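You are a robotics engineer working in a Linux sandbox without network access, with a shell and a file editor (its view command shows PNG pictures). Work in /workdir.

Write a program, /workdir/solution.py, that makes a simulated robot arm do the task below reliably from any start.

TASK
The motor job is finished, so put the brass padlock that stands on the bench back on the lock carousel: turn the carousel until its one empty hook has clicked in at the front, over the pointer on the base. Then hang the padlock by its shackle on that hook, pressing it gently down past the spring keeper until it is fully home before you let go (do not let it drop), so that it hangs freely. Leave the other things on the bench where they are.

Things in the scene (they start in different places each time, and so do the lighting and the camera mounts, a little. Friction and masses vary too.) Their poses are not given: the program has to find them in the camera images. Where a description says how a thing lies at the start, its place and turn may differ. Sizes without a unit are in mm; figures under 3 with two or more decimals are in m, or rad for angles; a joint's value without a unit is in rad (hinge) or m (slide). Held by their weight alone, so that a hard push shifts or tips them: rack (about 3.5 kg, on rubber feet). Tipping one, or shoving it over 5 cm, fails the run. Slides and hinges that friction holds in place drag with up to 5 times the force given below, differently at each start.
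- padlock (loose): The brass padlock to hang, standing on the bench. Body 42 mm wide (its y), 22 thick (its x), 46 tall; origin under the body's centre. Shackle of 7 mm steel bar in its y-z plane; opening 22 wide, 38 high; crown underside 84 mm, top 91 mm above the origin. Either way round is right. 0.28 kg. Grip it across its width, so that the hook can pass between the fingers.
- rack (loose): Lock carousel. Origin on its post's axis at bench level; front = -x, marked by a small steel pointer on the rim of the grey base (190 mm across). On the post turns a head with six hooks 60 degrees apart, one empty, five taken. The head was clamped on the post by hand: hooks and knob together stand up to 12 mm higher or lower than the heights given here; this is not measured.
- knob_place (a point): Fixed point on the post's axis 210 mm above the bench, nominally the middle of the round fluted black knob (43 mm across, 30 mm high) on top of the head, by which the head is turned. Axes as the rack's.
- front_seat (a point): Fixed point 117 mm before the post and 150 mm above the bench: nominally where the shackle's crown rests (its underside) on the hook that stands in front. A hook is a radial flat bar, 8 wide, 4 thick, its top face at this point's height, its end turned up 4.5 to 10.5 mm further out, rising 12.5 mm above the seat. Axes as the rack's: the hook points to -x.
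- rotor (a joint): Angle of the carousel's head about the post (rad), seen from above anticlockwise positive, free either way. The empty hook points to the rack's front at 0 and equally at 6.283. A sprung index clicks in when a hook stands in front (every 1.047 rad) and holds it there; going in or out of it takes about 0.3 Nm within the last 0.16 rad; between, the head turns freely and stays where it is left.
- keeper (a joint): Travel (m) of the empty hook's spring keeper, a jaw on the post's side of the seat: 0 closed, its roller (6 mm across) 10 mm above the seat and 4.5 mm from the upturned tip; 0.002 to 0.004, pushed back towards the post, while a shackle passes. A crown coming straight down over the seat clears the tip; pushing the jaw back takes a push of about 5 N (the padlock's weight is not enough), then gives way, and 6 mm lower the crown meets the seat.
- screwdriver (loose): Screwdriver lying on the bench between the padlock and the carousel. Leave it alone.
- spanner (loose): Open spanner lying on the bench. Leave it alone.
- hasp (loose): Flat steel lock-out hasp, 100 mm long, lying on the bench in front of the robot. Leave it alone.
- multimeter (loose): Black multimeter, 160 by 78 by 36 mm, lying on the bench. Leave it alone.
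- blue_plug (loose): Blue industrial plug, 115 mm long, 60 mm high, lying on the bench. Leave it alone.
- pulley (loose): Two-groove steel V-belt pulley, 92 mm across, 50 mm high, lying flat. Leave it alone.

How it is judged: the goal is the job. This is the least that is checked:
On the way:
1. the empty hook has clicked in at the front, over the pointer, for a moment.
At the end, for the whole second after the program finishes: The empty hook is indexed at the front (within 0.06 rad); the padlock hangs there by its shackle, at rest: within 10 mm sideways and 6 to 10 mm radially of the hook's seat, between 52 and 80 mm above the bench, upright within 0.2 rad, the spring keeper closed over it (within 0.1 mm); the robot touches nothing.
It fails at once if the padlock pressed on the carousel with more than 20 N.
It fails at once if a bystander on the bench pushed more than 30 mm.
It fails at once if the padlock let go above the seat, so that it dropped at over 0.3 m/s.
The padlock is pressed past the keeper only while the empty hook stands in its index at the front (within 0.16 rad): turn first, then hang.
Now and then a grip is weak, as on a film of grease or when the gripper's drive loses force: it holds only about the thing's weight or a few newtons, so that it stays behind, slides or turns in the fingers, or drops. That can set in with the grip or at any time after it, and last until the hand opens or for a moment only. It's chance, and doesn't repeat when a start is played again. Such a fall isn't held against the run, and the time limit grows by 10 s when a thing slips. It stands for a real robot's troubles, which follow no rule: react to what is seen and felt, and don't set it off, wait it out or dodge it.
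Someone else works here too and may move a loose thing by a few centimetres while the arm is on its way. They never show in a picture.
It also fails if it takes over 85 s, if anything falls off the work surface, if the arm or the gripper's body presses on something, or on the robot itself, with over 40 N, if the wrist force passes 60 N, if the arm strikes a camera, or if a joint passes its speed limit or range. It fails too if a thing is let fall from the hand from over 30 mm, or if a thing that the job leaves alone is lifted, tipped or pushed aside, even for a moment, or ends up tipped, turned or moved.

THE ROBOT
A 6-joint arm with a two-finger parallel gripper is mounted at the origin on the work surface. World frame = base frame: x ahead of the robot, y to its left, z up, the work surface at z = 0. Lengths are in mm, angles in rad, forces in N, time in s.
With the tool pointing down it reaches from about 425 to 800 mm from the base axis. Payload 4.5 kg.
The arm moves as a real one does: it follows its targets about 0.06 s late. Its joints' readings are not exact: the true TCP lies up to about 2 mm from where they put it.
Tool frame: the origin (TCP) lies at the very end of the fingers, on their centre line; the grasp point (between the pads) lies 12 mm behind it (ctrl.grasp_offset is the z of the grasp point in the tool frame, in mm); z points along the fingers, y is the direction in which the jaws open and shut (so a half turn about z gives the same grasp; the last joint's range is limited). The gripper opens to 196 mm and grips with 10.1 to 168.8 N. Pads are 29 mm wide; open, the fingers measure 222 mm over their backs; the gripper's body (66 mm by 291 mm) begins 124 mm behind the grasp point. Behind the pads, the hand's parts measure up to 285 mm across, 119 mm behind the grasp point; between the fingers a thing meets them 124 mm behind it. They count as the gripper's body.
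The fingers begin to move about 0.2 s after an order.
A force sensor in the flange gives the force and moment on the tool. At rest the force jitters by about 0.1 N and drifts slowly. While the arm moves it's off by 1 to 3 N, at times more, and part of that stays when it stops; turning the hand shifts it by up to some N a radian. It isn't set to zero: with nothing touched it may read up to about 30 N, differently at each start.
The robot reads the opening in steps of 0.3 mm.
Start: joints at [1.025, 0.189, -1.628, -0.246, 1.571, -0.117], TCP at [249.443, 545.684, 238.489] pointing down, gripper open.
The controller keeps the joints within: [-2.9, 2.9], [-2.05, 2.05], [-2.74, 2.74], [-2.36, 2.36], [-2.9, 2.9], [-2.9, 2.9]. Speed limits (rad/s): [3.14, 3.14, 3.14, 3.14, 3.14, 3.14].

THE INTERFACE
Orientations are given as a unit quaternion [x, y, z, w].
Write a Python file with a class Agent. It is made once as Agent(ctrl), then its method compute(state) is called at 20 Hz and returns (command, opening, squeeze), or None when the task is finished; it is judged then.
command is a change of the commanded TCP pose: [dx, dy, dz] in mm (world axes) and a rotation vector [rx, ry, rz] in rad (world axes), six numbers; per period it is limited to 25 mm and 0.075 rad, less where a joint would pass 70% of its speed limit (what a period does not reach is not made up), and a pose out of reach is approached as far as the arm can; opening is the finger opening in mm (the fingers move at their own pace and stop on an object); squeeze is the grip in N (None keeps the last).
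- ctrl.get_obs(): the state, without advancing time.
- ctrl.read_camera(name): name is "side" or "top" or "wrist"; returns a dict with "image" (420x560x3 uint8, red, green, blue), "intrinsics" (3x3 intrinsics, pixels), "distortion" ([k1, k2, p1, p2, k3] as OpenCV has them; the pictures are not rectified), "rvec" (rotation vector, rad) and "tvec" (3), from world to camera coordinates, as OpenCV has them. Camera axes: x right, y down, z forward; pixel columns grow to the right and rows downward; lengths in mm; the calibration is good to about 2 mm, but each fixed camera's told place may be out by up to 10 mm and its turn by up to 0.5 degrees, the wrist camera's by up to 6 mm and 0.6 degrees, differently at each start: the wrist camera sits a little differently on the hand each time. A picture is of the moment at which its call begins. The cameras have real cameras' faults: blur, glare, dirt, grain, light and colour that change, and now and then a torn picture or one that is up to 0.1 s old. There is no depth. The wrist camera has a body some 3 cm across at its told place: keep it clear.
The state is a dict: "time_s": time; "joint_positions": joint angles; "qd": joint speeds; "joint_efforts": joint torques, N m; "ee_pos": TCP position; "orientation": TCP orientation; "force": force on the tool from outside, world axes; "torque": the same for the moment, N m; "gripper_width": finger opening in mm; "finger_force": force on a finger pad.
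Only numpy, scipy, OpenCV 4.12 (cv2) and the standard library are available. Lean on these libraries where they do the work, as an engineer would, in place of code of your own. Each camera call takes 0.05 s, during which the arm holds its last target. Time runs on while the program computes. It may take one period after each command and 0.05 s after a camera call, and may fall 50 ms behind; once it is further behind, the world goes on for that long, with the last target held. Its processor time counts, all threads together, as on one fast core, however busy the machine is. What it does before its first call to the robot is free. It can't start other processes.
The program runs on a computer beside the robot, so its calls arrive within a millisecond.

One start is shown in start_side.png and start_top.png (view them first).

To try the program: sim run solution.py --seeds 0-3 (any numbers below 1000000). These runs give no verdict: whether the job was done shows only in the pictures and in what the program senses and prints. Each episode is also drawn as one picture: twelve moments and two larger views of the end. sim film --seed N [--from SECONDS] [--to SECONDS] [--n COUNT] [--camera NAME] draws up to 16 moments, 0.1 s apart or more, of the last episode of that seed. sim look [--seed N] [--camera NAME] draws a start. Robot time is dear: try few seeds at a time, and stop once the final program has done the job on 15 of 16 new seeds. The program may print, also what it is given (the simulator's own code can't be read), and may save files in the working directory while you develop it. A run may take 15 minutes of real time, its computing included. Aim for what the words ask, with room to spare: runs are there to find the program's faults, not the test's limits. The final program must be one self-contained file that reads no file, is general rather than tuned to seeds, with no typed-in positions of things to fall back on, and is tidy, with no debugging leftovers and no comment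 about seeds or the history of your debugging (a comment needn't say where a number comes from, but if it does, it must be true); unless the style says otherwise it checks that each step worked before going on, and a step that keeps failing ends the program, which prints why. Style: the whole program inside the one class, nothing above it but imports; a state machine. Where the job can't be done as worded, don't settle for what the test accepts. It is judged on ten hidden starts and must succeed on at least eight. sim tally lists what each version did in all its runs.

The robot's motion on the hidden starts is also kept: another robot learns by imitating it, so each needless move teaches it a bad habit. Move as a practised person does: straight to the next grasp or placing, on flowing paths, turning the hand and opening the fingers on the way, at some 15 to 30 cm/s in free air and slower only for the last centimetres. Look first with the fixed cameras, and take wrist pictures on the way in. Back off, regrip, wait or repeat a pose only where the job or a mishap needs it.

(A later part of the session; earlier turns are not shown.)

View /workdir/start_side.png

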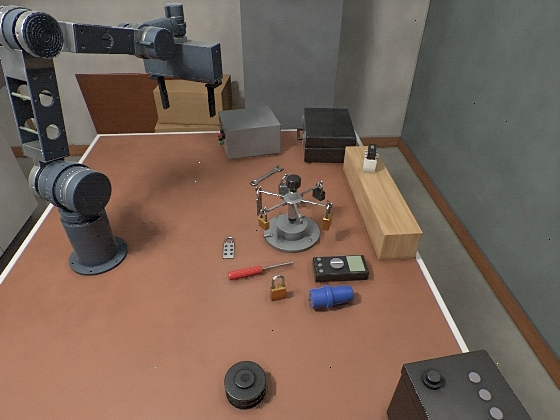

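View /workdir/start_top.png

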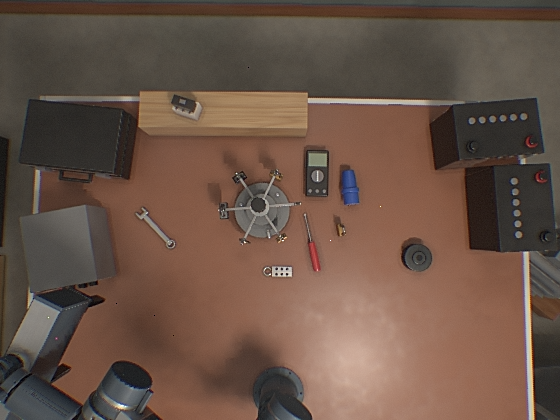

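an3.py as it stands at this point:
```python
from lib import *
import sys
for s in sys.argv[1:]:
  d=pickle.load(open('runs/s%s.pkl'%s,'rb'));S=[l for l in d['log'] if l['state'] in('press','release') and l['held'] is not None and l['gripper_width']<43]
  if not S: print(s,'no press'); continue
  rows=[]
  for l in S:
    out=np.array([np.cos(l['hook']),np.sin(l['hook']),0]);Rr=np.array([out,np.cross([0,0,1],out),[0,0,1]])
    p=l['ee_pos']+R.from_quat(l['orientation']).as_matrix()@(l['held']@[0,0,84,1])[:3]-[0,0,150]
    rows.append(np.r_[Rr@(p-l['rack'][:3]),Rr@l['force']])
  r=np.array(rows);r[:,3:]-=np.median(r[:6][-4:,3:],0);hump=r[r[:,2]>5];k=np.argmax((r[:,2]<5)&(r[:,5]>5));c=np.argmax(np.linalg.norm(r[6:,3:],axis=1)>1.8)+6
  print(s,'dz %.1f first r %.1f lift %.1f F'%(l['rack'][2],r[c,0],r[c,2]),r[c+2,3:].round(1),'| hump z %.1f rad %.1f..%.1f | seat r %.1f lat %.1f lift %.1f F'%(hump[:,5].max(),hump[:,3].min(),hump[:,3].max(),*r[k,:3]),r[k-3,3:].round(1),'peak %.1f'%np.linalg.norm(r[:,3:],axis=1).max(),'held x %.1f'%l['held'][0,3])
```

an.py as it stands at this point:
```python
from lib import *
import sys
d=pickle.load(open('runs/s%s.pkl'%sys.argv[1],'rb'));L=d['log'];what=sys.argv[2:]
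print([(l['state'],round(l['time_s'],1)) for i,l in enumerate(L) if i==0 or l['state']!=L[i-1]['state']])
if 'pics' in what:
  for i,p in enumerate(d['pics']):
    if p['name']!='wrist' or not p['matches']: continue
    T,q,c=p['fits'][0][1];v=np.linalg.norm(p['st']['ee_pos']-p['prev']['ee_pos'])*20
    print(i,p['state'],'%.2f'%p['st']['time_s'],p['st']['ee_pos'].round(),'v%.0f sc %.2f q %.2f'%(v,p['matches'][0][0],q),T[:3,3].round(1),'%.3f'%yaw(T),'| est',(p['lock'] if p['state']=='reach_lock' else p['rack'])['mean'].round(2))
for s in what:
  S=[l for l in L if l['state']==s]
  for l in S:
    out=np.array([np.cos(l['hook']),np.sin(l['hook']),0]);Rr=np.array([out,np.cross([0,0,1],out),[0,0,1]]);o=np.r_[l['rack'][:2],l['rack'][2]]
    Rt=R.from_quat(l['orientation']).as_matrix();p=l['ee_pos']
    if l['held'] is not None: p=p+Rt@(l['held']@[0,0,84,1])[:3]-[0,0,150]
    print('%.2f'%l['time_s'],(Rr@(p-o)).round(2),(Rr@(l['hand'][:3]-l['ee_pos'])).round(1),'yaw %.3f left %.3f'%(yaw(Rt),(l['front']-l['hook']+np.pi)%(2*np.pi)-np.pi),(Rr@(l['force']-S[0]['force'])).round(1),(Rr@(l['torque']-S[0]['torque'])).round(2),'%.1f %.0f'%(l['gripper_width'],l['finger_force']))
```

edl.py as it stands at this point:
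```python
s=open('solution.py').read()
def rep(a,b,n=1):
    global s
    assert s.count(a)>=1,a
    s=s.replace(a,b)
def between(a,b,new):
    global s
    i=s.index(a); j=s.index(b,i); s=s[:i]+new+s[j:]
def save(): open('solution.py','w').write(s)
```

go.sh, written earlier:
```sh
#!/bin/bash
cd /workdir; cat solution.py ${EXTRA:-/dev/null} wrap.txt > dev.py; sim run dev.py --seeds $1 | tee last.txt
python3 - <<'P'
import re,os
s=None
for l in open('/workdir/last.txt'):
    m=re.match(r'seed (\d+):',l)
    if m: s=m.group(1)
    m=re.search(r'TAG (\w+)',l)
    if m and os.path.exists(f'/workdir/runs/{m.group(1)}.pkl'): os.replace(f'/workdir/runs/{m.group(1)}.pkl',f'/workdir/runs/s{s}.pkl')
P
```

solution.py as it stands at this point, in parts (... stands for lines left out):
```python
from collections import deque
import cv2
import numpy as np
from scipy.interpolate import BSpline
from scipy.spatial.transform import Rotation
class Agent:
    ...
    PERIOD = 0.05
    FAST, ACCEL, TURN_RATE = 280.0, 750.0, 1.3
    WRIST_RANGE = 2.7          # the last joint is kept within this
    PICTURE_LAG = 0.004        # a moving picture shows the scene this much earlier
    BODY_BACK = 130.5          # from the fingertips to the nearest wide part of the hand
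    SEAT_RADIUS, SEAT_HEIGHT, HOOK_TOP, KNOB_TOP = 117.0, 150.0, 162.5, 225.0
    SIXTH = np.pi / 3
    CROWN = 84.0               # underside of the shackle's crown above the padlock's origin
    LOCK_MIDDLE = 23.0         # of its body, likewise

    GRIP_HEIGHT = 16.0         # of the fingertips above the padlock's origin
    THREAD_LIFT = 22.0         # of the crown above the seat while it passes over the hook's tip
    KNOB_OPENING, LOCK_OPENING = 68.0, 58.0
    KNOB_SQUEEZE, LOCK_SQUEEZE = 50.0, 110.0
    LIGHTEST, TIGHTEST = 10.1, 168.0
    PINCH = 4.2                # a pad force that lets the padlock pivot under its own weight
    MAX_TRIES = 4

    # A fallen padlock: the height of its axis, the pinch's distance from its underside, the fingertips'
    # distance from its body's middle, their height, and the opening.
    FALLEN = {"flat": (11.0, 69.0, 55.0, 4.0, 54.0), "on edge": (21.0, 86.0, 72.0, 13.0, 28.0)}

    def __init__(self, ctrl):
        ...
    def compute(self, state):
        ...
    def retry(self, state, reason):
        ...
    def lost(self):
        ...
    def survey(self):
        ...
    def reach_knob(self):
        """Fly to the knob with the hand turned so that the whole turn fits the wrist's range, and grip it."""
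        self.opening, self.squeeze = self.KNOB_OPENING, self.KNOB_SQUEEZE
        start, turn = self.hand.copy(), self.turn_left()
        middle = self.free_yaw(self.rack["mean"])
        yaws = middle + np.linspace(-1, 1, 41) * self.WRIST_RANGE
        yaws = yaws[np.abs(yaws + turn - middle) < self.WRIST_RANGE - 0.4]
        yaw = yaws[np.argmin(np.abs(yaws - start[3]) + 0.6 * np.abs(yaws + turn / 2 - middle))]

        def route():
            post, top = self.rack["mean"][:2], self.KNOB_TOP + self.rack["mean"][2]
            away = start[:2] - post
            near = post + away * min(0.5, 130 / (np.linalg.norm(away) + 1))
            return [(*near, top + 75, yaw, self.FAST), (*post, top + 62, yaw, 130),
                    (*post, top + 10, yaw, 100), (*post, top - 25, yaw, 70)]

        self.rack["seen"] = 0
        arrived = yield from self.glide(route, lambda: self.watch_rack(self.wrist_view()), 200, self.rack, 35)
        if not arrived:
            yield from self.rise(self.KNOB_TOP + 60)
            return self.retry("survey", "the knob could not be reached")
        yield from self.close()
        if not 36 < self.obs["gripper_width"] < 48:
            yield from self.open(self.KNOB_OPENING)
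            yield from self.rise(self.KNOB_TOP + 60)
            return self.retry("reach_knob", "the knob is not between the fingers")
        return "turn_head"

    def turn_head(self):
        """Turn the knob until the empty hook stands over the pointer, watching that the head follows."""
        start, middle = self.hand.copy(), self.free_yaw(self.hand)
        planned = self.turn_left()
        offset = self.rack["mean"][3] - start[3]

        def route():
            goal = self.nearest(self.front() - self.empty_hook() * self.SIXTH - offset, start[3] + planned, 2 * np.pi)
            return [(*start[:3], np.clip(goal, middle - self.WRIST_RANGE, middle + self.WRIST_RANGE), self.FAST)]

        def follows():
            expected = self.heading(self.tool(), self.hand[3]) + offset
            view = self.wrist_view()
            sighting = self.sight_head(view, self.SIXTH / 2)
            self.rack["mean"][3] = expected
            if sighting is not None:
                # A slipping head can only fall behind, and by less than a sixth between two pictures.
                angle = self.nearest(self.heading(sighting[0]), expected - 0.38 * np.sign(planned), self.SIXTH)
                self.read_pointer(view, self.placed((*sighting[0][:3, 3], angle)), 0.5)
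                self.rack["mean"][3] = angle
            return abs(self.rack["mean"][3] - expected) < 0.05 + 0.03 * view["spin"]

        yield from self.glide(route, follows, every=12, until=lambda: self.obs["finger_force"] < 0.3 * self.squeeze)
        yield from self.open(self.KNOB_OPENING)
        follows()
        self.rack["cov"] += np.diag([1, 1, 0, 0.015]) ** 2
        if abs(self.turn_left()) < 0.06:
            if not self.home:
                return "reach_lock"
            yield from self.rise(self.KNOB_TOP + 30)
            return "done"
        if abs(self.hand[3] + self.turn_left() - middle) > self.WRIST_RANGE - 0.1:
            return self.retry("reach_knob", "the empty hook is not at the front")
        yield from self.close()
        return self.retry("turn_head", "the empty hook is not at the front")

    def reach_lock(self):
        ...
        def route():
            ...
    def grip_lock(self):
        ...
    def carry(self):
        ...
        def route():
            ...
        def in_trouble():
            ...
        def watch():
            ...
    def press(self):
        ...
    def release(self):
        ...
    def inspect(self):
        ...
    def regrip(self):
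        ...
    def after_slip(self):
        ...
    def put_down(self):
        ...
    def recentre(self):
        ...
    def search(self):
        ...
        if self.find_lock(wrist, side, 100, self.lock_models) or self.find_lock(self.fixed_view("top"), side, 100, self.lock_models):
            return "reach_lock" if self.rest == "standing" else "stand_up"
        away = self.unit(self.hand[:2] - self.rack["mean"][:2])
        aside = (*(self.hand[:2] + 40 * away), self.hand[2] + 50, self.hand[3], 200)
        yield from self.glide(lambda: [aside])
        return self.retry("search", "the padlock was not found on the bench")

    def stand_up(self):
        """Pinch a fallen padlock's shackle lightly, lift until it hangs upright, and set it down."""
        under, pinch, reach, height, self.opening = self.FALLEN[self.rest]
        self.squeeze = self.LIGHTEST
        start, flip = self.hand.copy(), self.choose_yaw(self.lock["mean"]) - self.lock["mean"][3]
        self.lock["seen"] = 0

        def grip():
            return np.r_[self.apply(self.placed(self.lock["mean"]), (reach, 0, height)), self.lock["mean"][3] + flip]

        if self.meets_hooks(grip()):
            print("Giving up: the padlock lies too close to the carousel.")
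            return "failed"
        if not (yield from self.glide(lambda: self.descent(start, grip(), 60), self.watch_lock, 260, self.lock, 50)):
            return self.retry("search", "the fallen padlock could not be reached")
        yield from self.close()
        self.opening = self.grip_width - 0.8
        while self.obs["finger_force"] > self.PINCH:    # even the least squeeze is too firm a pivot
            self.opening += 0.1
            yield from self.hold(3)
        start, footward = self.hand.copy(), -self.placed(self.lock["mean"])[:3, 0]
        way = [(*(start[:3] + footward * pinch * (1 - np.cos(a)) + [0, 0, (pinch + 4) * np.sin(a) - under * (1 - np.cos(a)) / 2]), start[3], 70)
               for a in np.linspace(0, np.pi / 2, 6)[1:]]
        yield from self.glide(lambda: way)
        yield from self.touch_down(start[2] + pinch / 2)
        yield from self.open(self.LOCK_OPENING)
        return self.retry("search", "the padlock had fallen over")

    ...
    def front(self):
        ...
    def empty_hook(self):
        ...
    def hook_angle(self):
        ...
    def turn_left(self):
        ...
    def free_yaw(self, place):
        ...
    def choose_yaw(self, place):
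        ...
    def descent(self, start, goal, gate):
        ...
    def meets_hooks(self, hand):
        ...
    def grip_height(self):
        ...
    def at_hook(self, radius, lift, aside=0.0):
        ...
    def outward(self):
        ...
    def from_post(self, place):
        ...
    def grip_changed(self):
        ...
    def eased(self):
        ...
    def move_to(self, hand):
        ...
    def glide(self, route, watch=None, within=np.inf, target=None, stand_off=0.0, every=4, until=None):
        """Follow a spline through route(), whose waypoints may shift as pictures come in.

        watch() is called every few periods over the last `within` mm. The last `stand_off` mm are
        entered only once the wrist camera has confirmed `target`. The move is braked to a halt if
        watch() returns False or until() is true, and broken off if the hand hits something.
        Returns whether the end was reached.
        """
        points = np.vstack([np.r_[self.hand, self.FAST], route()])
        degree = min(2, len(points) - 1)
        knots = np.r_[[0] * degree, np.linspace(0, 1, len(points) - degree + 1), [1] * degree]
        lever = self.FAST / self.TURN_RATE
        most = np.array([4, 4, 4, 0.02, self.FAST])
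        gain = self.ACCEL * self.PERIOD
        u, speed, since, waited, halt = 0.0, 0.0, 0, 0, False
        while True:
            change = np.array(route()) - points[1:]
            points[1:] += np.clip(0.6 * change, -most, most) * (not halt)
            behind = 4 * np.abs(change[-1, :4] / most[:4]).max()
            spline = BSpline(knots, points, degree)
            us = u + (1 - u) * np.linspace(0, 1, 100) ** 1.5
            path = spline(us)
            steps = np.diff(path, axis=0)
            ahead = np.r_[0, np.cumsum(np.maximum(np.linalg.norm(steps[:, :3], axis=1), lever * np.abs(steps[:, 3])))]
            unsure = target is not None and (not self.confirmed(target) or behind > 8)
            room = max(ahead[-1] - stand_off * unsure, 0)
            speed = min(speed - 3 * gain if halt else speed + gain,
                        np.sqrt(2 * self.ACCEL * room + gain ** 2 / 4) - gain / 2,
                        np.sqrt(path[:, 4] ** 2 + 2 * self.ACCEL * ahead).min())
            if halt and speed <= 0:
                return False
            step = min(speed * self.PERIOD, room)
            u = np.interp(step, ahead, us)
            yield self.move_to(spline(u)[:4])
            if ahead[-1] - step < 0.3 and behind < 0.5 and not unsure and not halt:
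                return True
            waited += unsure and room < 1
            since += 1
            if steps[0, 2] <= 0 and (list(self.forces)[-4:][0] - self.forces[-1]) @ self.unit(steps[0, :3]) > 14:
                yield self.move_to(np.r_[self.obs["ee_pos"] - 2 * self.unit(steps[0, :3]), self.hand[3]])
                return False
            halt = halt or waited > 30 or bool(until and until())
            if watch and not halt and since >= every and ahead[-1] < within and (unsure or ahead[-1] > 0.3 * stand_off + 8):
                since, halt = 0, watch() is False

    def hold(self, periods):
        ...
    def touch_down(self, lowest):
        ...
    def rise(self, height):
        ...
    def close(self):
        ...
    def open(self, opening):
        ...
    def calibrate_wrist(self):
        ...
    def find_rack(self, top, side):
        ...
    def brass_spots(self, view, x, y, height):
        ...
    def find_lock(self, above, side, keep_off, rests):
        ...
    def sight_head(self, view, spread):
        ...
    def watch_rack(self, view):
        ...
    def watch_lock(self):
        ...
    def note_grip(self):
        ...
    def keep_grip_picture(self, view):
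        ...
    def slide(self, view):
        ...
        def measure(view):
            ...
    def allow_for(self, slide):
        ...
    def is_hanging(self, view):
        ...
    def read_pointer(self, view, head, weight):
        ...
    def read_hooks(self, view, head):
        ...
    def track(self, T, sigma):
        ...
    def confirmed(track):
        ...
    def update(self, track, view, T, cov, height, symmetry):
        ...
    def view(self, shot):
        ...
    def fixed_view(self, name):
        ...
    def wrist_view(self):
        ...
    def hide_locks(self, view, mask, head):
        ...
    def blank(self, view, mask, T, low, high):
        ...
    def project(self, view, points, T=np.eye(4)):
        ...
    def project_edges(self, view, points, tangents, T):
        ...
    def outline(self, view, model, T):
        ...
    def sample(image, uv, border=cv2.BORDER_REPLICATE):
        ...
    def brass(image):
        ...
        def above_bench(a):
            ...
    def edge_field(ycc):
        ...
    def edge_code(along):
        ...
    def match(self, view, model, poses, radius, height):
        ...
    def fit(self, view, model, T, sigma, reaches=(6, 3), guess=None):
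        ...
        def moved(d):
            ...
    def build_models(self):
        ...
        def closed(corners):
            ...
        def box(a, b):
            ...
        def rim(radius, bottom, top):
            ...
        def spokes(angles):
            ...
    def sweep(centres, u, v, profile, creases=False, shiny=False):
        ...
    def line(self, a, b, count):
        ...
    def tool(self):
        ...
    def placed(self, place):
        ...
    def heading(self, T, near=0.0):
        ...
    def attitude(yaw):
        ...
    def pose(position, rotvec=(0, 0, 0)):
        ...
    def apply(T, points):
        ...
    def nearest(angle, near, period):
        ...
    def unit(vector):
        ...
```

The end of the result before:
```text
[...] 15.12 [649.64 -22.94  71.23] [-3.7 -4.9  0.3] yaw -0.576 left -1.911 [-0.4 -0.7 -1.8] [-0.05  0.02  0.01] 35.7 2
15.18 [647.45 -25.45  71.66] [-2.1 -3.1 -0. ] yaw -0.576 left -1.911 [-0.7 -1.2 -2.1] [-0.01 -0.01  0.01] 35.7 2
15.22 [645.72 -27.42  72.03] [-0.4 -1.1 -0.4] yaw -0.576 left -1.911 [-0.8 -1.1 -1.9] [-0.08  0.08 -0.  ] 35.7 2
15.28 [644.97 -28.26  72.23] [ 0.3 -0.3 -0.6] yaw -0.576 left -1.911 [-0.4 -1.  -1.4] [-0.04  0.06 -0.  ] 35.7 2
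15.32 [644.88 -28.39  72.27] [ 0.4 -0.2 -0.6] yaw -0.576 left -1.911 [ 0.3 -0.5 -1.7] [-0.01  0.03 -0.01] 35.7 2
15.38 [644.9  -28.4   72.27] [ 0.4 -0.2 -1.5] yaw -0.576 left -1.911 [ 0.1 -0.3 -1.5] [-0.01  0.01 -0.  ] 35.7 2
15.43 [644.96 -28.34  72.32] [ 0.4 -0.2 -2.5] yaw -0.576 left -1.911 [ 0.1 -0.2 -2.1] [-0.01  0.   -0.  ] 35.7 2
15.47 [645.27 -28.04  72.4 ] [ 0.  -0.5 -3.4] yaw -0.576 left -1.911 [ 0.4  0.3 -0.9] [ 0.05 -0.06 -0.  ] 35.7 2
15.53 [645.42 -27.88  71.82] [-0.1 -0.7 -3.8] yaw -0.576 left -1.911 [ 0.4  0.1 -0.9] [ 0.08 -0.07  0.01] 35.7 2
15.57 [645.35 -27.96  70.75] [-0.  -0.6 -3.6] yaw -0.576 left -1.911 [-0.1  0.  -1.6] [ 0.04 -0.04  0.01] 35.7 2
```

```bash
cd /workdir && sed -i 's/self.opening = self.grip_width - 0.8/self.opening = self.grip_width - 0.45/; s/PINCH = 4.2 /PINCH = 5.0 /' solution.py && cat > inj_knob.txt <<'E'


_A1 = Agent
class Agent(_A1):
    """dev only: the fingers lose the knob for half a second without the force reading showing it"""
    t1 = None
    def compute(s, st):
        if s.t1 is not None and st['time_s'] < s.t1 + 0.9: st = dict(st, finger_force=50.0)
        r = super().compute(st)
        if r and s.state == 'turn_head' and s.t1 is None: s.t1 = st['time_s'] + 0.2
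        if r and s.t1 is not None and s.t1 <= st['time_s'] < s.t1 + 0.45: r = (r[0], max(r[1], 47.0), r[2])
        return r
E
EXTRA="inj_drop.txt inj_knob.txt" ./go.sh 12-13
```

```text
seed 12: ran (35.33 s, 0.68 s of it while the program computed)
  peaks (forces smoothed over 0.04 s; joint_speed as a share of its limit): {'wrist_N': 15.19, 'joint_speed': 0.44}
  printed:
    6.5 s: the empty hook is not at the front, trying again.
    13.3 s: the padlock slipped, trying again.
    21.5 s: the padlock had fallen over, trying again.
    25.2 s: the padlock slipped, trying again.
    TAG 9e4f7c16 done
seed 13: ran (35.13 s, 0.42 s of it while the program computed)
  peaks (forces smoothed over 0.04 s; joint_speed as a share of its limit): {'wrist_N': 10.15, 'joint_speed': 0.41}; upsets: ['padlock was moved 32 mm at 11.7 s']
  printed:
    6.0 s: the empty hook is not at the front, trying again.
    15.5 s: the padlock slipped, trying again.
    22.6 s: the padlock had fallen over, trying again.
    26.1 s: the padlock slipped, trying again.
    TAG 445866e5 done
seed 12 drawn, picture: /workdir/pics/film_34_12.png
seed 13 drawn, picture: /workdir/pics/film_34_13.png
2 run
```

View /workdir/pics/film_34_13.png

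```bash
cd /workdir && python3 an3.py 12 13; for s in 12 13; do python3 an.py $s carry after_slip | awk 'NR==1 || ($1>24.6 && $1<27)' | cut -c1-700; done; python3 an.py 12 turn_head | cut -c1-150
```

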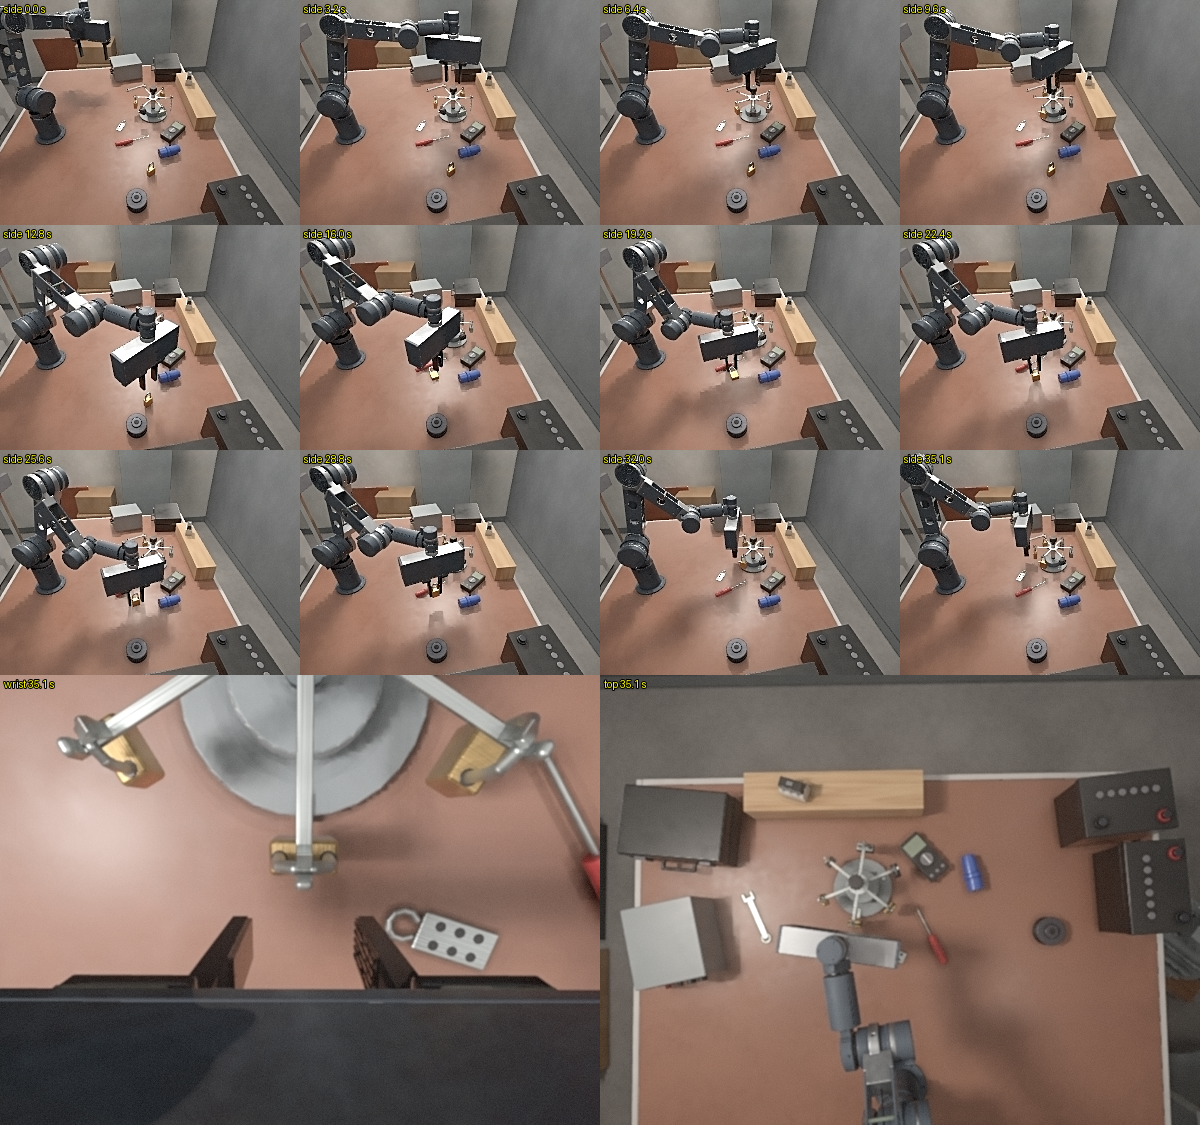

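```text
12 dz -4.7 first r 118.0 lift 12.0 F [2.9 0.7 2. ] | hump z 2.1 rad -2.0..3.5 | seat r 117.8 lat -0.8 lift 0.7 F [ 0.1  0.2 -0.1] peak 8.6 held x 0.1
13 dz -14.1 first r 118.1 lift 14.3 F [ 3.  -0.2  2.1] | hump z 2.1 rad -2.1..3.0 | seat r 117.8 lat -0.4 lift 3.7 F [-0.1  0.2  1.2] peak 8.3 held x 0.4
[('reach_knob', 0.0), ('turn_head', 3.7), ('reach_lock', 7.5), ('grip_lock', 11.8), ('carry', 12.2), ('after_slip', 13.3), ('put_down', 13.4), ('search', 13.5), ('stand_up', 14.3), ('search', 21.5), ('reach_lock', 22.5), ('grip_lock', 24.6), ('carry', 25.0), ('after_slip', 25.2), ('put_down', 25.4), ('reach_lock', 26.2), ('grip_lock', 26.8), ('carry', 27.2), ('press', 31.2), ('release', 33.1), ('inspect', 33.9), ('done', 34.0)]
25.03 [-66.88 511.55 -61.66] [0.1 0.3 1.4] yaw -0.426 left -0.004 [ 0.4 -0.2  0.2] [-0.    0.06 -0.04] 41.4 110
25.13 [-66.76 511.51 -61.59] [-0.   0.4  5.1] yaw -0.426 left -0.004 [ 0.2 -0.2 -4. ] [ 0.04  0.07 -0.04] 41.4 110
25.18 [-66.07 511.23 -60.58] [-0.8  0.7  4.1] yaw -0.426 left -0.004 [-1.8  3.7 -4.7] [ 0.46  0.28 -0.04] 42.0 20
25.23 [-66.08 511.22 -57.96] [-0.8  0.7  1.4] yaw -0.426 left -0.004 [-1.3  3.2  0.3] [ 0.39  0.31 -0.02] 42.0 10
25.28 [-66.69 511.46 -56.43] [-0.1  0.4 -0.1] yaw -0.426 left -0.004 [-2.5  3.9  0. ] [ 0.42  0.36 -0.02] 42.0 9
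[('reach_knob', 0.0), ('turn_head', 4.4), ('reach_knob', 6.0), ('turn_head', 8.3), ('reach_lock', 9.4), ('grip_lock', 14.0), ('carry', 14.4), ('after_slip', 15.5), ('put_down', 15.6), ('search', 15.7), ('stand_up', 16.5), ('search', 22.6), ('reach_lock', 23.6), ('grip_lock', 25.6), ('carry', 26.0), ('after_slip', 26.1), ('put_down', 26.4), ('reach_lock', 27.2), ('grip_lock', 27.8), ('carry', 28.2), ('press', 31.4), ('release', 32.9), ('inspect', 33.7), ('done', 33.8)]
25.98 [ 89.7  345.05 -54.26] [0.1 0.4 1.5] yaw -1.298 left 0.004 [-0.9  0.9 -1.6] [-0.04  0.08  0.09] 41.4 110
26.07 [ 89.82 345.01 -54.18] [-0.   0.5  5.2] yaw -1.298 left 0.004 [-0.9  1.  -4.2] [-0.01  0.11  0.09] 41.4 110
26.12 [ 90.47 344.75 -53.13] [-0.8  0.8  4.1] yaw -1.298 left 0.004 [-2.6  7.2 -5.6] [0.53 0.19 0.12] 42.0 27
26.18 [ 90.49 344.74 -50.53] [-0.8  0.8  1.5] yaw -1.298 left 0.004 [-2.5  7.3 -0.8] [0.53 0.16 0.13] 42.0 16
26.23 [ 89.88 344.99 -48.98] [-0.1  0.5 -0. ] yaw -1.298 left 0.004 [-3.9  7.2 -0.5] [0.51 0.28 0.11] 42.0 15
[('reach_knob', 0.0), ('turn_head', 3.7), ('reach_lock', 7.5), ('grip_lock', 11.8), ('carry', 12.2), ('after_slip', 13.3), ('put_down', 13.4), ('searc
3.66 [ -0.02   0.26 200.13] [ 0.  -0.3 -0.1] yaw 1.197 left -1.914 [0. 0. 0.] [0. 0. 0.] 42.3 50
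3.71 [ -0.02   0.27 200.13] [ 0.  -0.3 -0.1] yaw 1.196 left -1.914 [-0.2  0.2  0.3] [0.01 0.01 0.09] 42.3 50
3.76 [ -0.02   0.26 200.12] [ 0.  -0.3 -0.1] yaw 1.187 left -1.914 [ 0.2 -0.2 -0. ] [-0.03  0.01  0.1 ] 42.3 50
3.81 [ -0.03   0.26 200.13] [ 0.  -0.3 -0.1] yaw 1.169 left -1.914 [-0.  -0.4 -0.4] [-0.05  0.03  0.1 ] 42.3 50
3.86 [ -0.03   0.26 200.12] [ 0.  -0.3 -0.1] yaw 1.143 left -1.914 [-0.5 -0.1 -0.3] [-0.12  0.05  0.12] 42.3 50
3.91 [ -0.03   0.26 200.12] [ 0.  -0.3 -0.1] yaw 1.108 left -1.914 [-1.1 -0.  -0.4] [-0.15  0.1   0.14] 42.3 50
3.96 [ -0.03   0.26 200.12] [ 0.  -0.3 -0.1] yaw 1.065 left -1.914 [-0.9 -0.1  0.2] [-0.23  0.13  0.15] 42.3 50
4.01 [ -0.04   0.25 200.12] [ 0.  -0.3 -0.1] yaw 1.013 left -1.914 [-1.5  0.1  1. ] [-0.29  0.19  0.17] 42.3 50
4.06 [ -0.04   0.25 200.12] [ 0.  -0.3 -0.1] yaw 0.953 left -1.914 [-2.4 -0.8  0.8] [-0.38  0.27  0.14] 42.3 50
4.11 [ -0.06   0.25 200.12] [ 0.1 -0.2 -0.1] yaw 0.889 left -1.914 [-2.3 -0.8  0.8] [-0.42  0.31  0.13] 42.3 50
4.16 [ -0.08   0.25 200.14] [ 0.1 -0.3 -0.1] yaw 0.823 left -1.914 [-1.7 -2.7  2.8] [-0.78  0.13  0.02] 45.2 0
4.21 [ -0.08   0.26 200.15] [ 0.1 -0.3 -0.1] yaw 0.758 left -1.914 [-2.2 -2.2  2.9] [-0.77  0.08  0.02] 46.5 0
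4.26 [ -0.18   0.2  200.15] [ 0.2 -0.2 -0.1] yaw 0.693 left -1.477 [-1.6 -3.1  2.7] [-0.74 -0.25  0.03] 46.8 0
4.36 [ -0.18   0.2  200.14] [ 0.2 -0.2 -0.1] yaw 0.618 left -1.477 [-1.  -2.5  2.4] [-0.74 -0.26  0.13] 47.1 0
4.41 [ -0.18   0.2  200.14] [ 0.2 -0.2 -0.1] yaw 0.561 left -1.477 [-1.1 -2.5  2.6] [-0.76 -0.26  0.07] 47.1 0
4.46 [ -0.18   0.2  200.14] [ 0.2 -0.2 -0.1] yaw 0.498 left -1.477 [-1.4 -3.4  3.2] [-0.75 -0.29  0.1 ] 47.1 0
4.51 [ -0.18   0.2  200.14] [ 0.2 -0.2 -0.1] yaw 0.433 left -1.477 [-0.8 -2.6  2.8] [-0.74 -0.3   0.11] 47.1 0
4.56 [ -0.17   0.2  200.13] [ 0.2 -0.2 -0.1] yaw 0.368 left -1.477 [-0.9 -2.6  3.2] [-0.75 -0.28  0.13] 47.1 0
4.61 [ -0.23   0.14 200.13] [ 0.2 -0.1 -0.1] yaw 0.304 left -1.477 [-5.4 -4.6  1.1] [-0.23  0.25  1.01] 42.3 41
4.66 [ -0.33   0.06 200.14] [ 0.3 -0.1 -0.1] yaw 0.239 left -1.477 [-0.7 -2.9  2. ] [-0.95 -0.27  0.11] 42.3 50
4.71 [ -0.35   0.05 200.14] [ 0.3 -0.1 -0.1] yaw 0.173 left -1.477 [-2.6 -3.3  2.6] [-1.13 -0.04  0.27] 42.3 50
4.76 [ -0.36   0.04 200.14] [ 0.4 -0.  -0.1] yaw 0.109 left -1.477 [-3.8 -3.9  2.5] [-1.23  0.12  0.32] 42.3 50
4.81 [ -0.51  -0.09 200.14] [ 0.5  0.1 -0.1] yaw 0.044 left -1.477 [-4.7 -5.5  2.2] [-1.61  0.5   1.05] 42.3 50
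4.86 [ -0.62  -0.19 200.14] [ 0.6  0.2 -0.1] yaw -0.020 left -1.477 [-1.6 -4.7  3.6] [-1.36 -0.37  0.58] 42.3 50
4.91 [ -0.45  -0.31 200.15] [ 0.4  0.3 -0.1] yaw -0.087 left -1.061 [-1.4 -2.8  1.6] [-0.63 -0.47  0.32] 42.3 50
5.01 [ -0.52  -0.5  200.14] [ 0.5  0.5 -0.1] yaw -0.160 left -1.061 [-2.5 -5.9  2.4] [-1.4  -0.44  1.33] 42.3 50
5.06 [ -0.52  -0.5  200.14] [ 0.5  0.5 -0.1] yaw -0.217 left -1.061 [-1.3 -5.1  2.5] [-1.11 -0.77  0.53] 42.3 50
5.11 [ -0.5   -0.4  200.16] [ 0.5  0.4 -0.2] yaw -0.282 left -1.061 [-2.1 -3.6  0.3] [-0.83 -0.25  0.42] 42.3 50
5.16 [ -0.5   -0.41 200.16] [ 0.5  0.4 -0.2] yaw -0.346 left -1.061 [-3.6 -4.2  0.7] [-0.91 -0.09  0.49] 42.3 50
5.21 [ -0.52  -0.41 200.17] [ 0.5  0.4 -0.2] yaw -0.411 left -1.061 [-3.7 -4.  -1. ] [-0.97  0.05  0.48] 42.3 50
5.26 [ -0.52  -0.41 200.18] [ 0.5  0.4 -0.2] yaw -0.476 left -1.061 [-4.7 -3.1 -0.9] [-1.    0.18  0.46] 42.3 50
5.31 [ -0.52  -0.41 200.18] [ 0.5  0.4 -0.2] yaw -0.535 left -1.061 [-4.5 -4.1 -1.6] [-1.    0.34  0.45] 42.3 50
5.36 [ -0.52  -0.42 200.19] [ 0.5  0.4 -0.2] yaw -0.587 left -1.061 [-5.7 -3.4 -2.1] [-1.02  0.5   0.43] 42.3 50
5.41 [ -0.52  -0.42 200.19] [ 0.5  0.4 -0.2] yaw -0.630 left -1.061 [-6.  -3.7 -2.9] [-1.    0.64  0.46] 42.3 50
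5.46 [ -0.52  -0.43 200.19] [ 0.5  0.4 -0.2] yaw -0.665 left -1.061 [-5.5 -3.3 -3.1] [-0.99  0.73  0.45] 42.3 50
5.51 [ -0.52  -0.43 200.2 ] [ 0.5  0.4 -0.2] yaw -0.690 left -1.061 [-6.5 -3.2 -3.1] [-0.97  0.8   0.45] 42.3 50
5.56 [ -0.52  -0.43 200.2 ] [ 0.5  0.4 -0.2] yaw -0.707 left -1.061 [-6.6 -3.1 -3.5] [-0.97  0.85  0.44] 42.3 50
5.61 [ -0.5   -0.44 200.2 ] [ 0.5  0.4 -0.2] yaw -0.716 left -1.061 [-6.8 -2.8 -4.5] [-0.95  0.95  0.44] 42.3 50
5.66 [ -0.5   -0.49 200.21] [ 0.5  0.5 -0.2] yaw -0.717 left -1.061 [-7.  -2.7 -4.8] [-0.86  0.99  0.5 ] 42.3 50
5.71 [ -0.5   -0.54 200.22] [ 0.5  0.5 -0.2] yaw -0.717 left -1.061 [-7.4 -2.2 -5.6] [-0.78  1.05  0.5 ] 42.3 50
5.76 [ -0.49  -0.54 200.22] [ 0.5  0.5 -0.2] yaw -0.718 left -1.061 [-7.3 -2.2 -5.9] [-0.75  1.1   0.5 ] 42.3 50
5.81 [ -0.4    0.02 200.47] [ 0.4 -0.  -0.5] yaw -0.718 left -1.061 [-2.2 -1.8  2.7] [-0.64 -0.66  0.46] 47.1 0
5.86 [ -0.4    0.43 200.7 ] [ 0.4 -0.4 -0.7] yaw -0.718 left -1.061 [-1.9 -1.8  2.9] [-0.68 -0.68  0.45] 55.9 0
5.91 [ -0.63   0.11 200.77] [ 0.6 -0.1 -0.8] yaw -0.718 left -0.421 [-0.5 -2.6  2.7] [-0.14 -0.96  0.45] 63.8 0
6.07 [ -0.57   0.06 200.74] [ 0.6 -0.1 -0.7] yaw -0.718 left -0.421 [-0.6 -2.9  2.7] [-0.15 -0.97  0.45] 67.9 0
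6.12 [ -0.54   0.   200.73] [ 0.5 -0.  -0.7] yaw -0.718 left -0.421 [-0.5 -2.6  2.8] [-0.14 -0.97  0.44] 67.9 0
6.17 [ -0.52  -0.03 200.72] [ 0.5  0.  -0.7] yaw -0.718 left -0.421 [-0.5 -2.8  2.7] [-0.16 -0.97  0.45] 67.9 0
6.22 [ -0.5   -0.07 200.72] [ 0.5  0.1 -0.7] yaw -0.718 left -0.421 [-0.4 -2.7  2.8] [-0.15 -0.97  0.45] 67.9 0
6.27 [ -0.48  -0.1  200.71] [ 0.5  0.1 -0.7] yaw -0.718 left -0.421 [-0.5 -2.7  2.6] [-0.14 -0.97  0.45] 63.2 0
6.32 [ -0.47  -0.13 200.71] [ 0.5  0.1 -0.7] yaw -0.718 left -0.421 [-0.5 -2.6  2.5] [-0.15 -0.97  0.45] 54.4 0
6.37 [ -0.46  -0.15 200.71] [ 0.5  0.1 -0.7] yaw -0.718 left -0.421 [-0.7 -1.5  1.4] [-0.29 -0.55  0.45] 43.9 2
6.42 [ -0.49  -0.24 200.78] [ 0.5  0.2 -0.8] yaw -0.718 left -0.421 [-2.4 -3.9 -0.8] [-0.59 -0.33  0.42] 42.3 50
6.47 [ -0.49  -0.26 200.78] [ 0.5  0.3 -0.8] yaw -0.718 left -0.421 [-3.4 -4.4 -0.5] [-0.62 -0.18  0.42] 42.3 50
6.52 [ -0.5   -0.27 200.78] [ 0.5  0.3 -0.8] yaw -0.719 left -0.421 [-3.7 -4.2 -0.4] [-0.6  -0.14  0.58] 42.3 50
6.57 [ -0.49  -0.28 200.78] [ 0.5  0.3 -0.8] yaw -0.728 left -0.421 [-2.8 -4.  -0.7] [-0.58 -0.16  0.58] 42.3 50
6.62 [ -0.49  -0.28 200.78] [ 0.5  0.3 -0.8] yaw -0.746 left -0.421 [-3.6 -4.2 -0.6] [-0.57 -0.17  0.58] 42.3 50
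6.67 [ -0.49  -0.28 200.78] [ 0.5  0.3 -0.8] yaw -0.772 left -0.421 [-3.4 -3.7 -0.3] [-0.58 -0.16  0.63] 42.3 50
6.72 [ -0.49  -0.28 200.78] [ 0.5  0.3 -0.8] yaw -0.807 left -0.421 [-3.4 -4.2  0.6] [-0.57 -0.15  0.65] 42.3 50
6.77 [ -0.49  -0.28 200.79] [ 0.5  0.3 -0.8] yaw -0.850 left -0.421 [-3.9 -4.2  0.5] [-0.57 -0.17  0.66] 42.3 50
6.82 [ -0.48  -0.27 200.78] [ 0.5  0.3 -0.8] yaw -0.902 left -0.421 [-3.8 -4.1  0.3] [-0.6  -0.16  0.67] 42.3 50
6.87 [ -0.47  -0.27 200.78] [ 0.5  0.3 -0.8] yaw -0.959 left -0.421 [-3.5 -4.1  0.2] [-0.58 -0.13  0.55] 42.3 50
6.92 [ -0.41  -0.47 200.77] [ 0.4  0.5 -0.8] yaw -1.009 left -0.421 [-4.2 -7.4  0.7] [-1.2  -0.3   1.27] 42.3 50
6.97 [ -0.35  -0.57 200.77] [ 0.4  0.6 -0.8] yaw -1.051 left -0.421 [-4.7 -4.7  1. ] [-0.59 -0.4   0.83] 42.3 50
7.02 [ -0.34  -0.56 200.77] [ 0.3  0.6 -0.8] yaw -1.086 left -0.421 [-3.8 -3.5  0.9] [-0.39 -0.41  0.65] 42.3 50
7.07 [ -0.37  -0.45 200.78] [ 0.4  0.4 -0.8] yaw -1.112 left -0.421 [-5.7 -2.9 -1. ] [-0.27  0.07  0.55] 42.3 50
7.12 [ -0.38  -0.4  200.78] [ 0.4  0.4 -0.8] yaw -1.129 left -0.421 [-5.  -3.1 -0.9] [-0.4   0.09  0.53] 42.3 50
7.17 [ -0.38  -0.4  200.78] [ 0.4  0.4 -0.8] yaw -1.137 left -0.421 [-4.6 -3.1 -1.1] [-0.4   0.09  0.54] 42.3 50
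7.22 [ -0.38  -0.4  200.79] [ 0.4  0.4 -0.8] yaw -1.138 left -0.421 [-5.  -3.2 -1. ] [-0.4   0.11  0.6 ] 42.3 50
7.27 [ -0.38  -0.39 200.78] [ 0.4  0.4 -0.8] yaw -1.138 left -0.421 [-4.9 -3.2 -0.9] [-0.41  0.14  0.61] 42.3 50
7.32 [ -0.37  -0.4  200.78] [ 0.4  0.4 -0.8] yaw -1.138 left -0.421 [-5.1 -3.4 -1. ] [-0.41  0.19  0.6 ] 42.3 50
7.37 [ -0.3   -0.38 200.76] [ 0.3  0.4 -0.8] yaw -1.139 left -0.421 [-1.1 -2.4  2.6] [-0.2  -0.97  0.55] 47.1 0
7.42 [ -0.24  -0.38 200.71] [ 0.2  0.4 -0.7] yaw -1.139 left -0.421 [-1.2 -2.2  2.7] [-0.2  -0.99  0.54] 55.9 0
```

```bash
cd /workdir && cat > ed.py <<'E'
from edl import *
between('''        def follows():''','''        yield from self.open(self.KNOB_OPENING)
        follows()''','''        def follows():
            nonlocal slip
            expected = self.heading(self.tool(), self.hand[3]) + offset
            view = self.wrist_view()
            sighting = self.sight_head(view, self.SIXTH / 2)
            angle = expected - np.sign(planned) * slip
            if sighting is not None:
                # A slipping head can only fall behind, and by less than a sixth between two pictures.
                angle = self.nearest(self.heading(sighting[0]), angle - 0.38 * np.sign(planned), self.SIXTH)
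                slip = max(np.sign(planned) * (expected - angle) - 0.15, 0)    # beyond what an old picture explains
                self.read_pointer(view, self.placed((*sighting[0][:3, 3], angle)), 0.5)
            self.rack["mean"][3] = angle

        yield from self.glide(route, follows, every=10, until=lambda: slip > 0.1 or self.obs["finger_force"] < 0.3 * self.squeeze)
''')
rep('''        offset = self.rack["mean"][3] - start[3]
''','''        offset, slip = self.rack["mean"][3] - start[3], 0.0
''')
rep('follows','watch_head')
rep('watching that the head watch_head','watching that the head follows')
rep('''The move is braked to a halt if
        watch() returns False or until() is true, and broken off if the hand hits something.''','''The move is braked to a halt if
        until() is true, and broken off if the hand hits something.''')
rep('''                since, halt = 0, watch() is False
''','''                since = 0
                watch()
''')
rep('''it watch_head its''','''it follows its''') if 'it watch_head its' in __import__('edl').s else None
save()
E
python3 ed.py; grep -n "watch_head\|follow" solution.py; sed -n 142,182p solution.py; grep -n "def stand_up" -A32 solution.py; for n in $(grep -oP '^\s+def \K\w+' solution.py | sort -u) $(grep -oP '\b[A-Z_]{4,}\b' solution.py | sort -u); do c=$(grep -c "\b$n\b" solution.py); [ $c -lt 2 ] && echo "once: $n"; done; awk 'length>135' solution.py
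```

```text
143:        """Turn the knob until the empty hook stands over the pointer, watching that the head follows."""
152:        def watch_head():
165:        yield from self.glide(route, watch_head, every=10, until=lambda: slip > 0.1 or self.obs["finger_force"] < 0.3 * self.squeeze)
167:        watch_head()
323:    # ---------------------------------------------------------------- states that follow a mishap
    def turn_head(self):
        """Turn the knob until the empty hook stands over the pointer, watching that the head follows."""
        start, middle = self.hand.copy(), self.free_yaw(self.hand)
        planned = self.turn_left()
        offset, slip = self.rack["mean"][3] - start[3], 0.0

        def route():
            goal = self.nearest(self.front() - self.empty_hook() * self.SIXTH - offset, start[3] + planned, 2 * np.pi)
            return [(*start[:3], np.clip(goal, middle - self.WRIST_RANGE, middle + self.WRIST_RANGE), self.FAST)]

        def watch_head():
            nonlocal slip
            expected = self.heading(self.tool(), self.hand[3]) + offset
            view = self.wrist_view()
            sighting = self.sight_head(view, self.SIXTH / 2)
            angle = expected - np.sign(planned) * slip
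            if sighting is not None:
                # A slipping head can only fall behind, and by less than a sixth between two pictures.
                angle = self.nearest(self.heading(sighting[0]), angle - 0.38 * np.sign(planned), self.SIXTH)
                slip = max(np.sign(planned) * (expected - angle) - 0.15, 0)    # beyond what an old picture explains
                self.read_pointer(view, self.placed((*sighting[0][:3, 3], angle)), 0.5)
            self.rack["mean"][3] = angle

        yield from self.glide(route, watch_head, every=10, until=lambda: slip > 0.1 or self.obs["finger_force"] < 0.3 * self.squeeze)
        yield from self.open(self.KNOB_OPENING)
        watch_head()
        self.rack["cov"] += np.diag([1, 1, 0, 0.015]) ** 2
        if abs(self.turn_left()) < 0.06:
            if not self.home:
                return "reach_lock"
            yield from self.rise(self.KNOB_TOP + 30)
            return "done"
        if abs(self.hand[3] + self.turn_left() - middle) > self.WRIST_RANGE - 0.1:
            return self.retry("reach_knob", "the empty hook is not at the front")
        yield from self.close()
        return self.retry("turn_head", "the empty hook is not at the front")

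    def reach_lock(self):
        """Fly to the standing padlock and lower the open fingers on both sides of it."""
        self.opening, self.squeeze = self.LOCK_OPENING, self.LOCK_SQUEEZE
        start = self.hand.copy()
401:    def stand_up(self):
402-        """Pinch a fallen padlock's shackle lightly, lift until it hangs upright, and set it down."""
403-        under, pinch, reach, height, self.opening = self.FALLEN[self.rest]
404-        self.squeeze = self.LIGHTEST
405-        start, flip = self.hand.copy(), self.choose_yaw(self.lock["mean"]) - self.lock["mean"][3]
406-        self.lock["seen"] = 0
407-
408-        def grip():
409-            return np.r_[self.apply(self.placed(self.lock["mean"]), (reach, 0, height)), self.lock["mean"][3] + flip]
410-
411-        if self.meets_hooks(grip()):
412-            print("Giving up: the padlock lies too close to the carousel.")
413-            return "failed"
414-        if not (yield from self.glide(lambda: self.descent(start, grip(), 60), self.watch_lock, 260, self.lock, 50)):
415-            return self.retry("search", "the fallen padlock could not be reached")
416-        yield from self.close()
417-        self.opening = self.grip_width - 0.45
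418-        while self.obs["finger_force"] > self.PINCH:    # even the least squeeze is too firm a pivot
419-            self.opening += 0.1
420-            yield from self.hold(3)
421-        start, footward = self.hand.copy(), -self.placed(self.lock["mean"])[:3, 0]
422-        way = [(*(start[:3] + footward * pinch * (1 - np.cos(a)) + [0, 0, (pinch + 4) * np.sin(a) - under * (1 - np.cos(a)) / 2]), start[3], 70)
423-               for a in np.linspace(0, np.pi / 2, 6)[1:]]
424-        yield from self.glide(lambda: way)
425-        yield from self.touch_down(start[2] + pinch / 2)
426-        yield from self.open(self.LOCK_OPENING)
427-        return self.retry("search", "the padlock had fallen over")
428-
429-    # ---------------------------------------------------------------- geometry of the job
430-
431-    def front(self):
432-        return self.fronts[np.argmax(self.front_votes)]
433-
once: __init__
once: compute
once: BORDER_REPLICATE
once: INTER_LINEAR
once: INTER_NEAREST
once: TM_CCOEFF_NORMED
once: TM_CCORR
        way = [(*self.hand[:2], seat + self.THREAD_LIFT, self.hand[3], 40), (*self.at_hook(self.SEAT_RADIUS + self.aim, self.THREAD_LIFT), 40)]
        way = [(*(start[:3] + footward * pinch * (1 - np.cos(a)) + [0, 0, (pinch + 4) * np.sin(a) - under * (1 - np.cos(a)) / 2]), start[3], 70)
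        fingers = np.vstack([self.line(np.multiply(a, (1, s, 1)) - eye, np.multiply(b, (1, s, 1)) - eye, n) for s in (-1, 1) for a, b, n in (
            rows.append(np.c_[centres + b[0] * u + b[1] * v, np.cross(u, v), faces[0], faces[1], np.tile((creases, shiny), (len(u), 1))])
```

```bash
cd /workdir && cat > ed.py <<'E'
from edl import *
between('''        way = [(*(start[:3] + footward''','''        yield from self.glide(lambda: way)
        yield from self.touch_down(start[2] + pinch''','''        arc = [footward * pinch * (1 - np.cos(a)) + [0, 0, (pinch - under + 9) * np.sin(a)] for a in np.linspace(0, np.pi / 2, 6)[1:]]
        way = [(*(start[:3] + step), start[3], 70) for step in arc]
''')
rep('''        self.opening = self.grip_width - 0.45
''','''        if not 4 < self.grip_width < 38:
            yield from self.open(self.LOCK_OPENING)
            return self.retry("search", "the shackle is not between the fingers")
        self.opening = self.grip_width - 0.45
''')
rep('''        way = [(*self.hand[:2], seat + self.THREAD_LIFT, self.hand[3], 40), (*self.at_hook''','''        way = [(*self.hand[:2], seat + self.THREAD_LIFT, self.hand[3], 40),
               (*self.at_hook''')
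rep('''        fingers = np.vstack([self.line(np.multiply(a, (1, s, 1)) - eye, np.multiply(b, (1, s, 1)) - eye, n) for s in (-1, 1) for a, b, n in (
            ((13.5, half + 12.5, -4), (13.5, half + 14, -50), 10), ((13.5, half + 5, -0.3), (13.5, half + 10.4, -0.3), 4),
            ((10, half + 1.15, -0.15), (-10, half + 1.15, -0.15), 8), ((-14.1, half + 1.15, -3), (-14.1, half + 1.15, -16), 6))])
''','''        edges = (((13.5, half + 12.5, -4), (13.5, half + 14, -50), 10),
                 ((13.5, half + 5, -0.3), (13.5, half + 10.4, -0.3), 4),
                 ((10, half + 1.15, -0.15), (-10, half + 1.15, -0.15), 8),
                 ((-14.1, half + 1.15, -3), (-14.1, half + 1.15, -16), 6))
        fingers = np.vstack([self.line(np.multiply(a, (1, s, 1)) - eye, np.multiply(b, (1, s, 1)) - eye, count)
                             for s in (-1, 1) for a, b, count in edges])
''')
rep('''            rows.append(np.c_[centres + b[0] * u + b[1] * v, np.cross(u, v), faces[0], faces[1], np.tile((creases, shiny), (len(u), 1))])
''','''            flags = np.tile((creases, shiny), (len(u), 1))
            rows.append(np.c_[centres + b[0] * u + b[1] * v, np.cross(u, v), faces[0], faces[1], flags])
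''')
save()
E
python3 ed.py; python3 -m py_compile solution.py && EXTRA="inj_knob.txt" ./go.sh 15; python3 an.py 15 turn_head | awk 'NR==1||NR%3==0' | cut -c1-260; python3 an3.py 15
```

```text
seed 15: ran (20.48 s, 0.23 s of it while the program computed)
  peaks (forces smoothed over 0.04 s; joint_speed as a share of its limit): {'wrist_N': 7.33, 'joint_speed': 0.43}
  printed:
    6.0 s: the empty hook is not at the front, trying again.
    TAG 1a63e391 done
seed 15 drawn, picture: /workdir/pics/film_35_15.png
1 run
[('reach_knob', 0.0), ('turn_head', 3.8), ('reach_lock', 7.3), ('grip_lock', 11.4), ('carry', 11.8), ('press', 16.1), ('release', 18.2), ('inspect', 19.1), ('done', 19.1)]
3.88 [ -0.25   0.08 200.14] [ 0.2 -0.1 -0.1] yaw 1.098 left -1.519 [-0.2 -0.  -0.3] [-0.01 -0.    0.07] 42.3 50
4.03 [ -0.25   0.08 200.14] [ 0.2 -0.1 -0.1] yaw 1.045 left -1.519 [-0.5 -0.4  0.1] [-0.12 -0.    0.1 ] 42.3 50
4.18 [ -0.25   0.07 200.13] [ 0.3 -0.1 -0.1] yaw 0.914 left -1.519 [-0.2 -0.7 -0.4] [-0.34  0.05  0.11] 42.3 50
4.33 [ -0.28  -0.02 200.15] [ 0.3  0.  -0.1] yaw 0.725 left -1.186 [0.2 0.5 1.5] [-0.45 -0.15 -0.08] 46.5 0
4.53 [ -0.27  -0.02 200.14] [ 0.3  0.  -0.1] yaw 0.529 left -1.186 [0.6 0.6 0.8] [-0.47 -0.15 -0.11] 47.1 0
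4.68 [ -0.27  -0.02 200.14] [ 0.3  0.  -0.1] yaw 0.335 left -1.186 [0.6 0.9 1.6] [-0.48 -0.14 -0.14] 47.1 0
4.83 [ -0.51  -0.37 200.13] [ 0.5  0.4 -0.1] yaw 0.141 left -1.186 [1.6 1.4 0.6] [-0.4  -0.4  -0.08] 42.3 50
5.08 [ -0.42  -0.42 200.14] [ 0.4  0.4 -0.1] yaw -0.051 left -1.006 [2.  2.2 1.8] [-0.58 -0.18 -0.38] 42.3 50
5.23 [ -0.42  -0.42 200.14] [ 0.4  0.4 -0.1] yaw -0.106 left -1.006 [1.2 1.1 1. ] [-0.85 -0.06 -0.17] 42.3 50
5.38 [ -0.27   0.01 200.22] [ 0.3 -0.  -0.2] yaw -0.107 left -1.006 [1.8 2.9 1.5] [-0.42 -0.21 -0.21] 47.1 0
5.58 [ -0.32   0.17 200.35] [ 0.3 -0.2 -0.4] yaw -0.107 left -0.813 [1.1 2.6 1.1] [-0.39 -0.28 -0.2 ] 67.6 0
5.73 [ -0.34   0.04 200.36] [ 0.3 -0.  -0.4] yaw -0.107 left -0.813 [1.2 2.4 1.2] [-0.39 -0.28 -0.2 ] 67.9 0
5.88 [ -0.35  -0.03 200.36] [ 0.4  0.  -0.4] yaw -0.107 left -0.813 [1.4 2.8 1.1] [-0.41 -0.27 -0.21] 43.9 0
6.03 [ -0.43  -0.28 200.4 ] [ 0.4  0.3 -0.4] yaw -0.108 left -0.813 [-0.8  1.3 -1.1] [-0.72  0.19 -0.08] 42.3 50
6.18 [ -0.43  -0.29 200.4 ] [ 0.4  0.3 -0.4] yaw -0.161 left -0.813 [-0.5  1.4 -0.6] [-0.71  0.2  -0.06] 42.3 50
6.33 [ -0.43  -0.3  200.4 ] [ 0.4  0.3 -0.4] yaw -0.291 left -0.813 [-0.4  1.2 -1.2] [-0.71  0.19 -0.05] 42.3 50
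6.48 [ -0.28  -0.5  200.4 ] [ 0.3  0.5 -0.4] yaw -0.480 left -0.446 [-0.8  2.6 -2.3] [-0.65 -0.01 -0.12] 42.3 50
6.68 [ -0.23  -0.54 200.41] [ 0.2  0.5 -0.4] yaw -0.675 left -0.446 [-1.   3.  -2.5] [-0.65  0.19 -0.18] 42.3 50
6.83 [ -0.14  -0.75 200.42] [ 0.1  0.8 -0.4] yaw -0.828 left -0.446 [ 0.3  1.3 -3.3] [-0.95  0.07  0.19] 42.3 50
6.98 [ -0.14  -0.64 200.42] [ 0.1  0.6 -0.4] yaw -0.909 left -0.446 [-1.4  3.5 -3.9] [-0.57  0.5  -0.3 ] 42.3 50
7.13 [ -0.12  -0.62 200.44] [ 0.1  0.6 -0.4] yaw -0.920 left -0.446 [-1.8  3.5 -4.9] [-0.64  0.64 -0.24] 42.3 50
7.28 [ -0.48  -0.34 200.87] [ 0.5  0.3 -0.9] yaw -0.920 left -0.446 [1.5 4.9 1.2] [-0.26 -0.36 -0.26] 55.9 0
15 dz 2.2 first r 117.9 lift 11.9 F [2.9 0.8 4.6] | hump z 4.6 rad -0.7..5.1 | seat r 118.2 lat -0.6 lift -0.7 F [0.1 0.1 0.6] peak 9.8 held x -0.2
```

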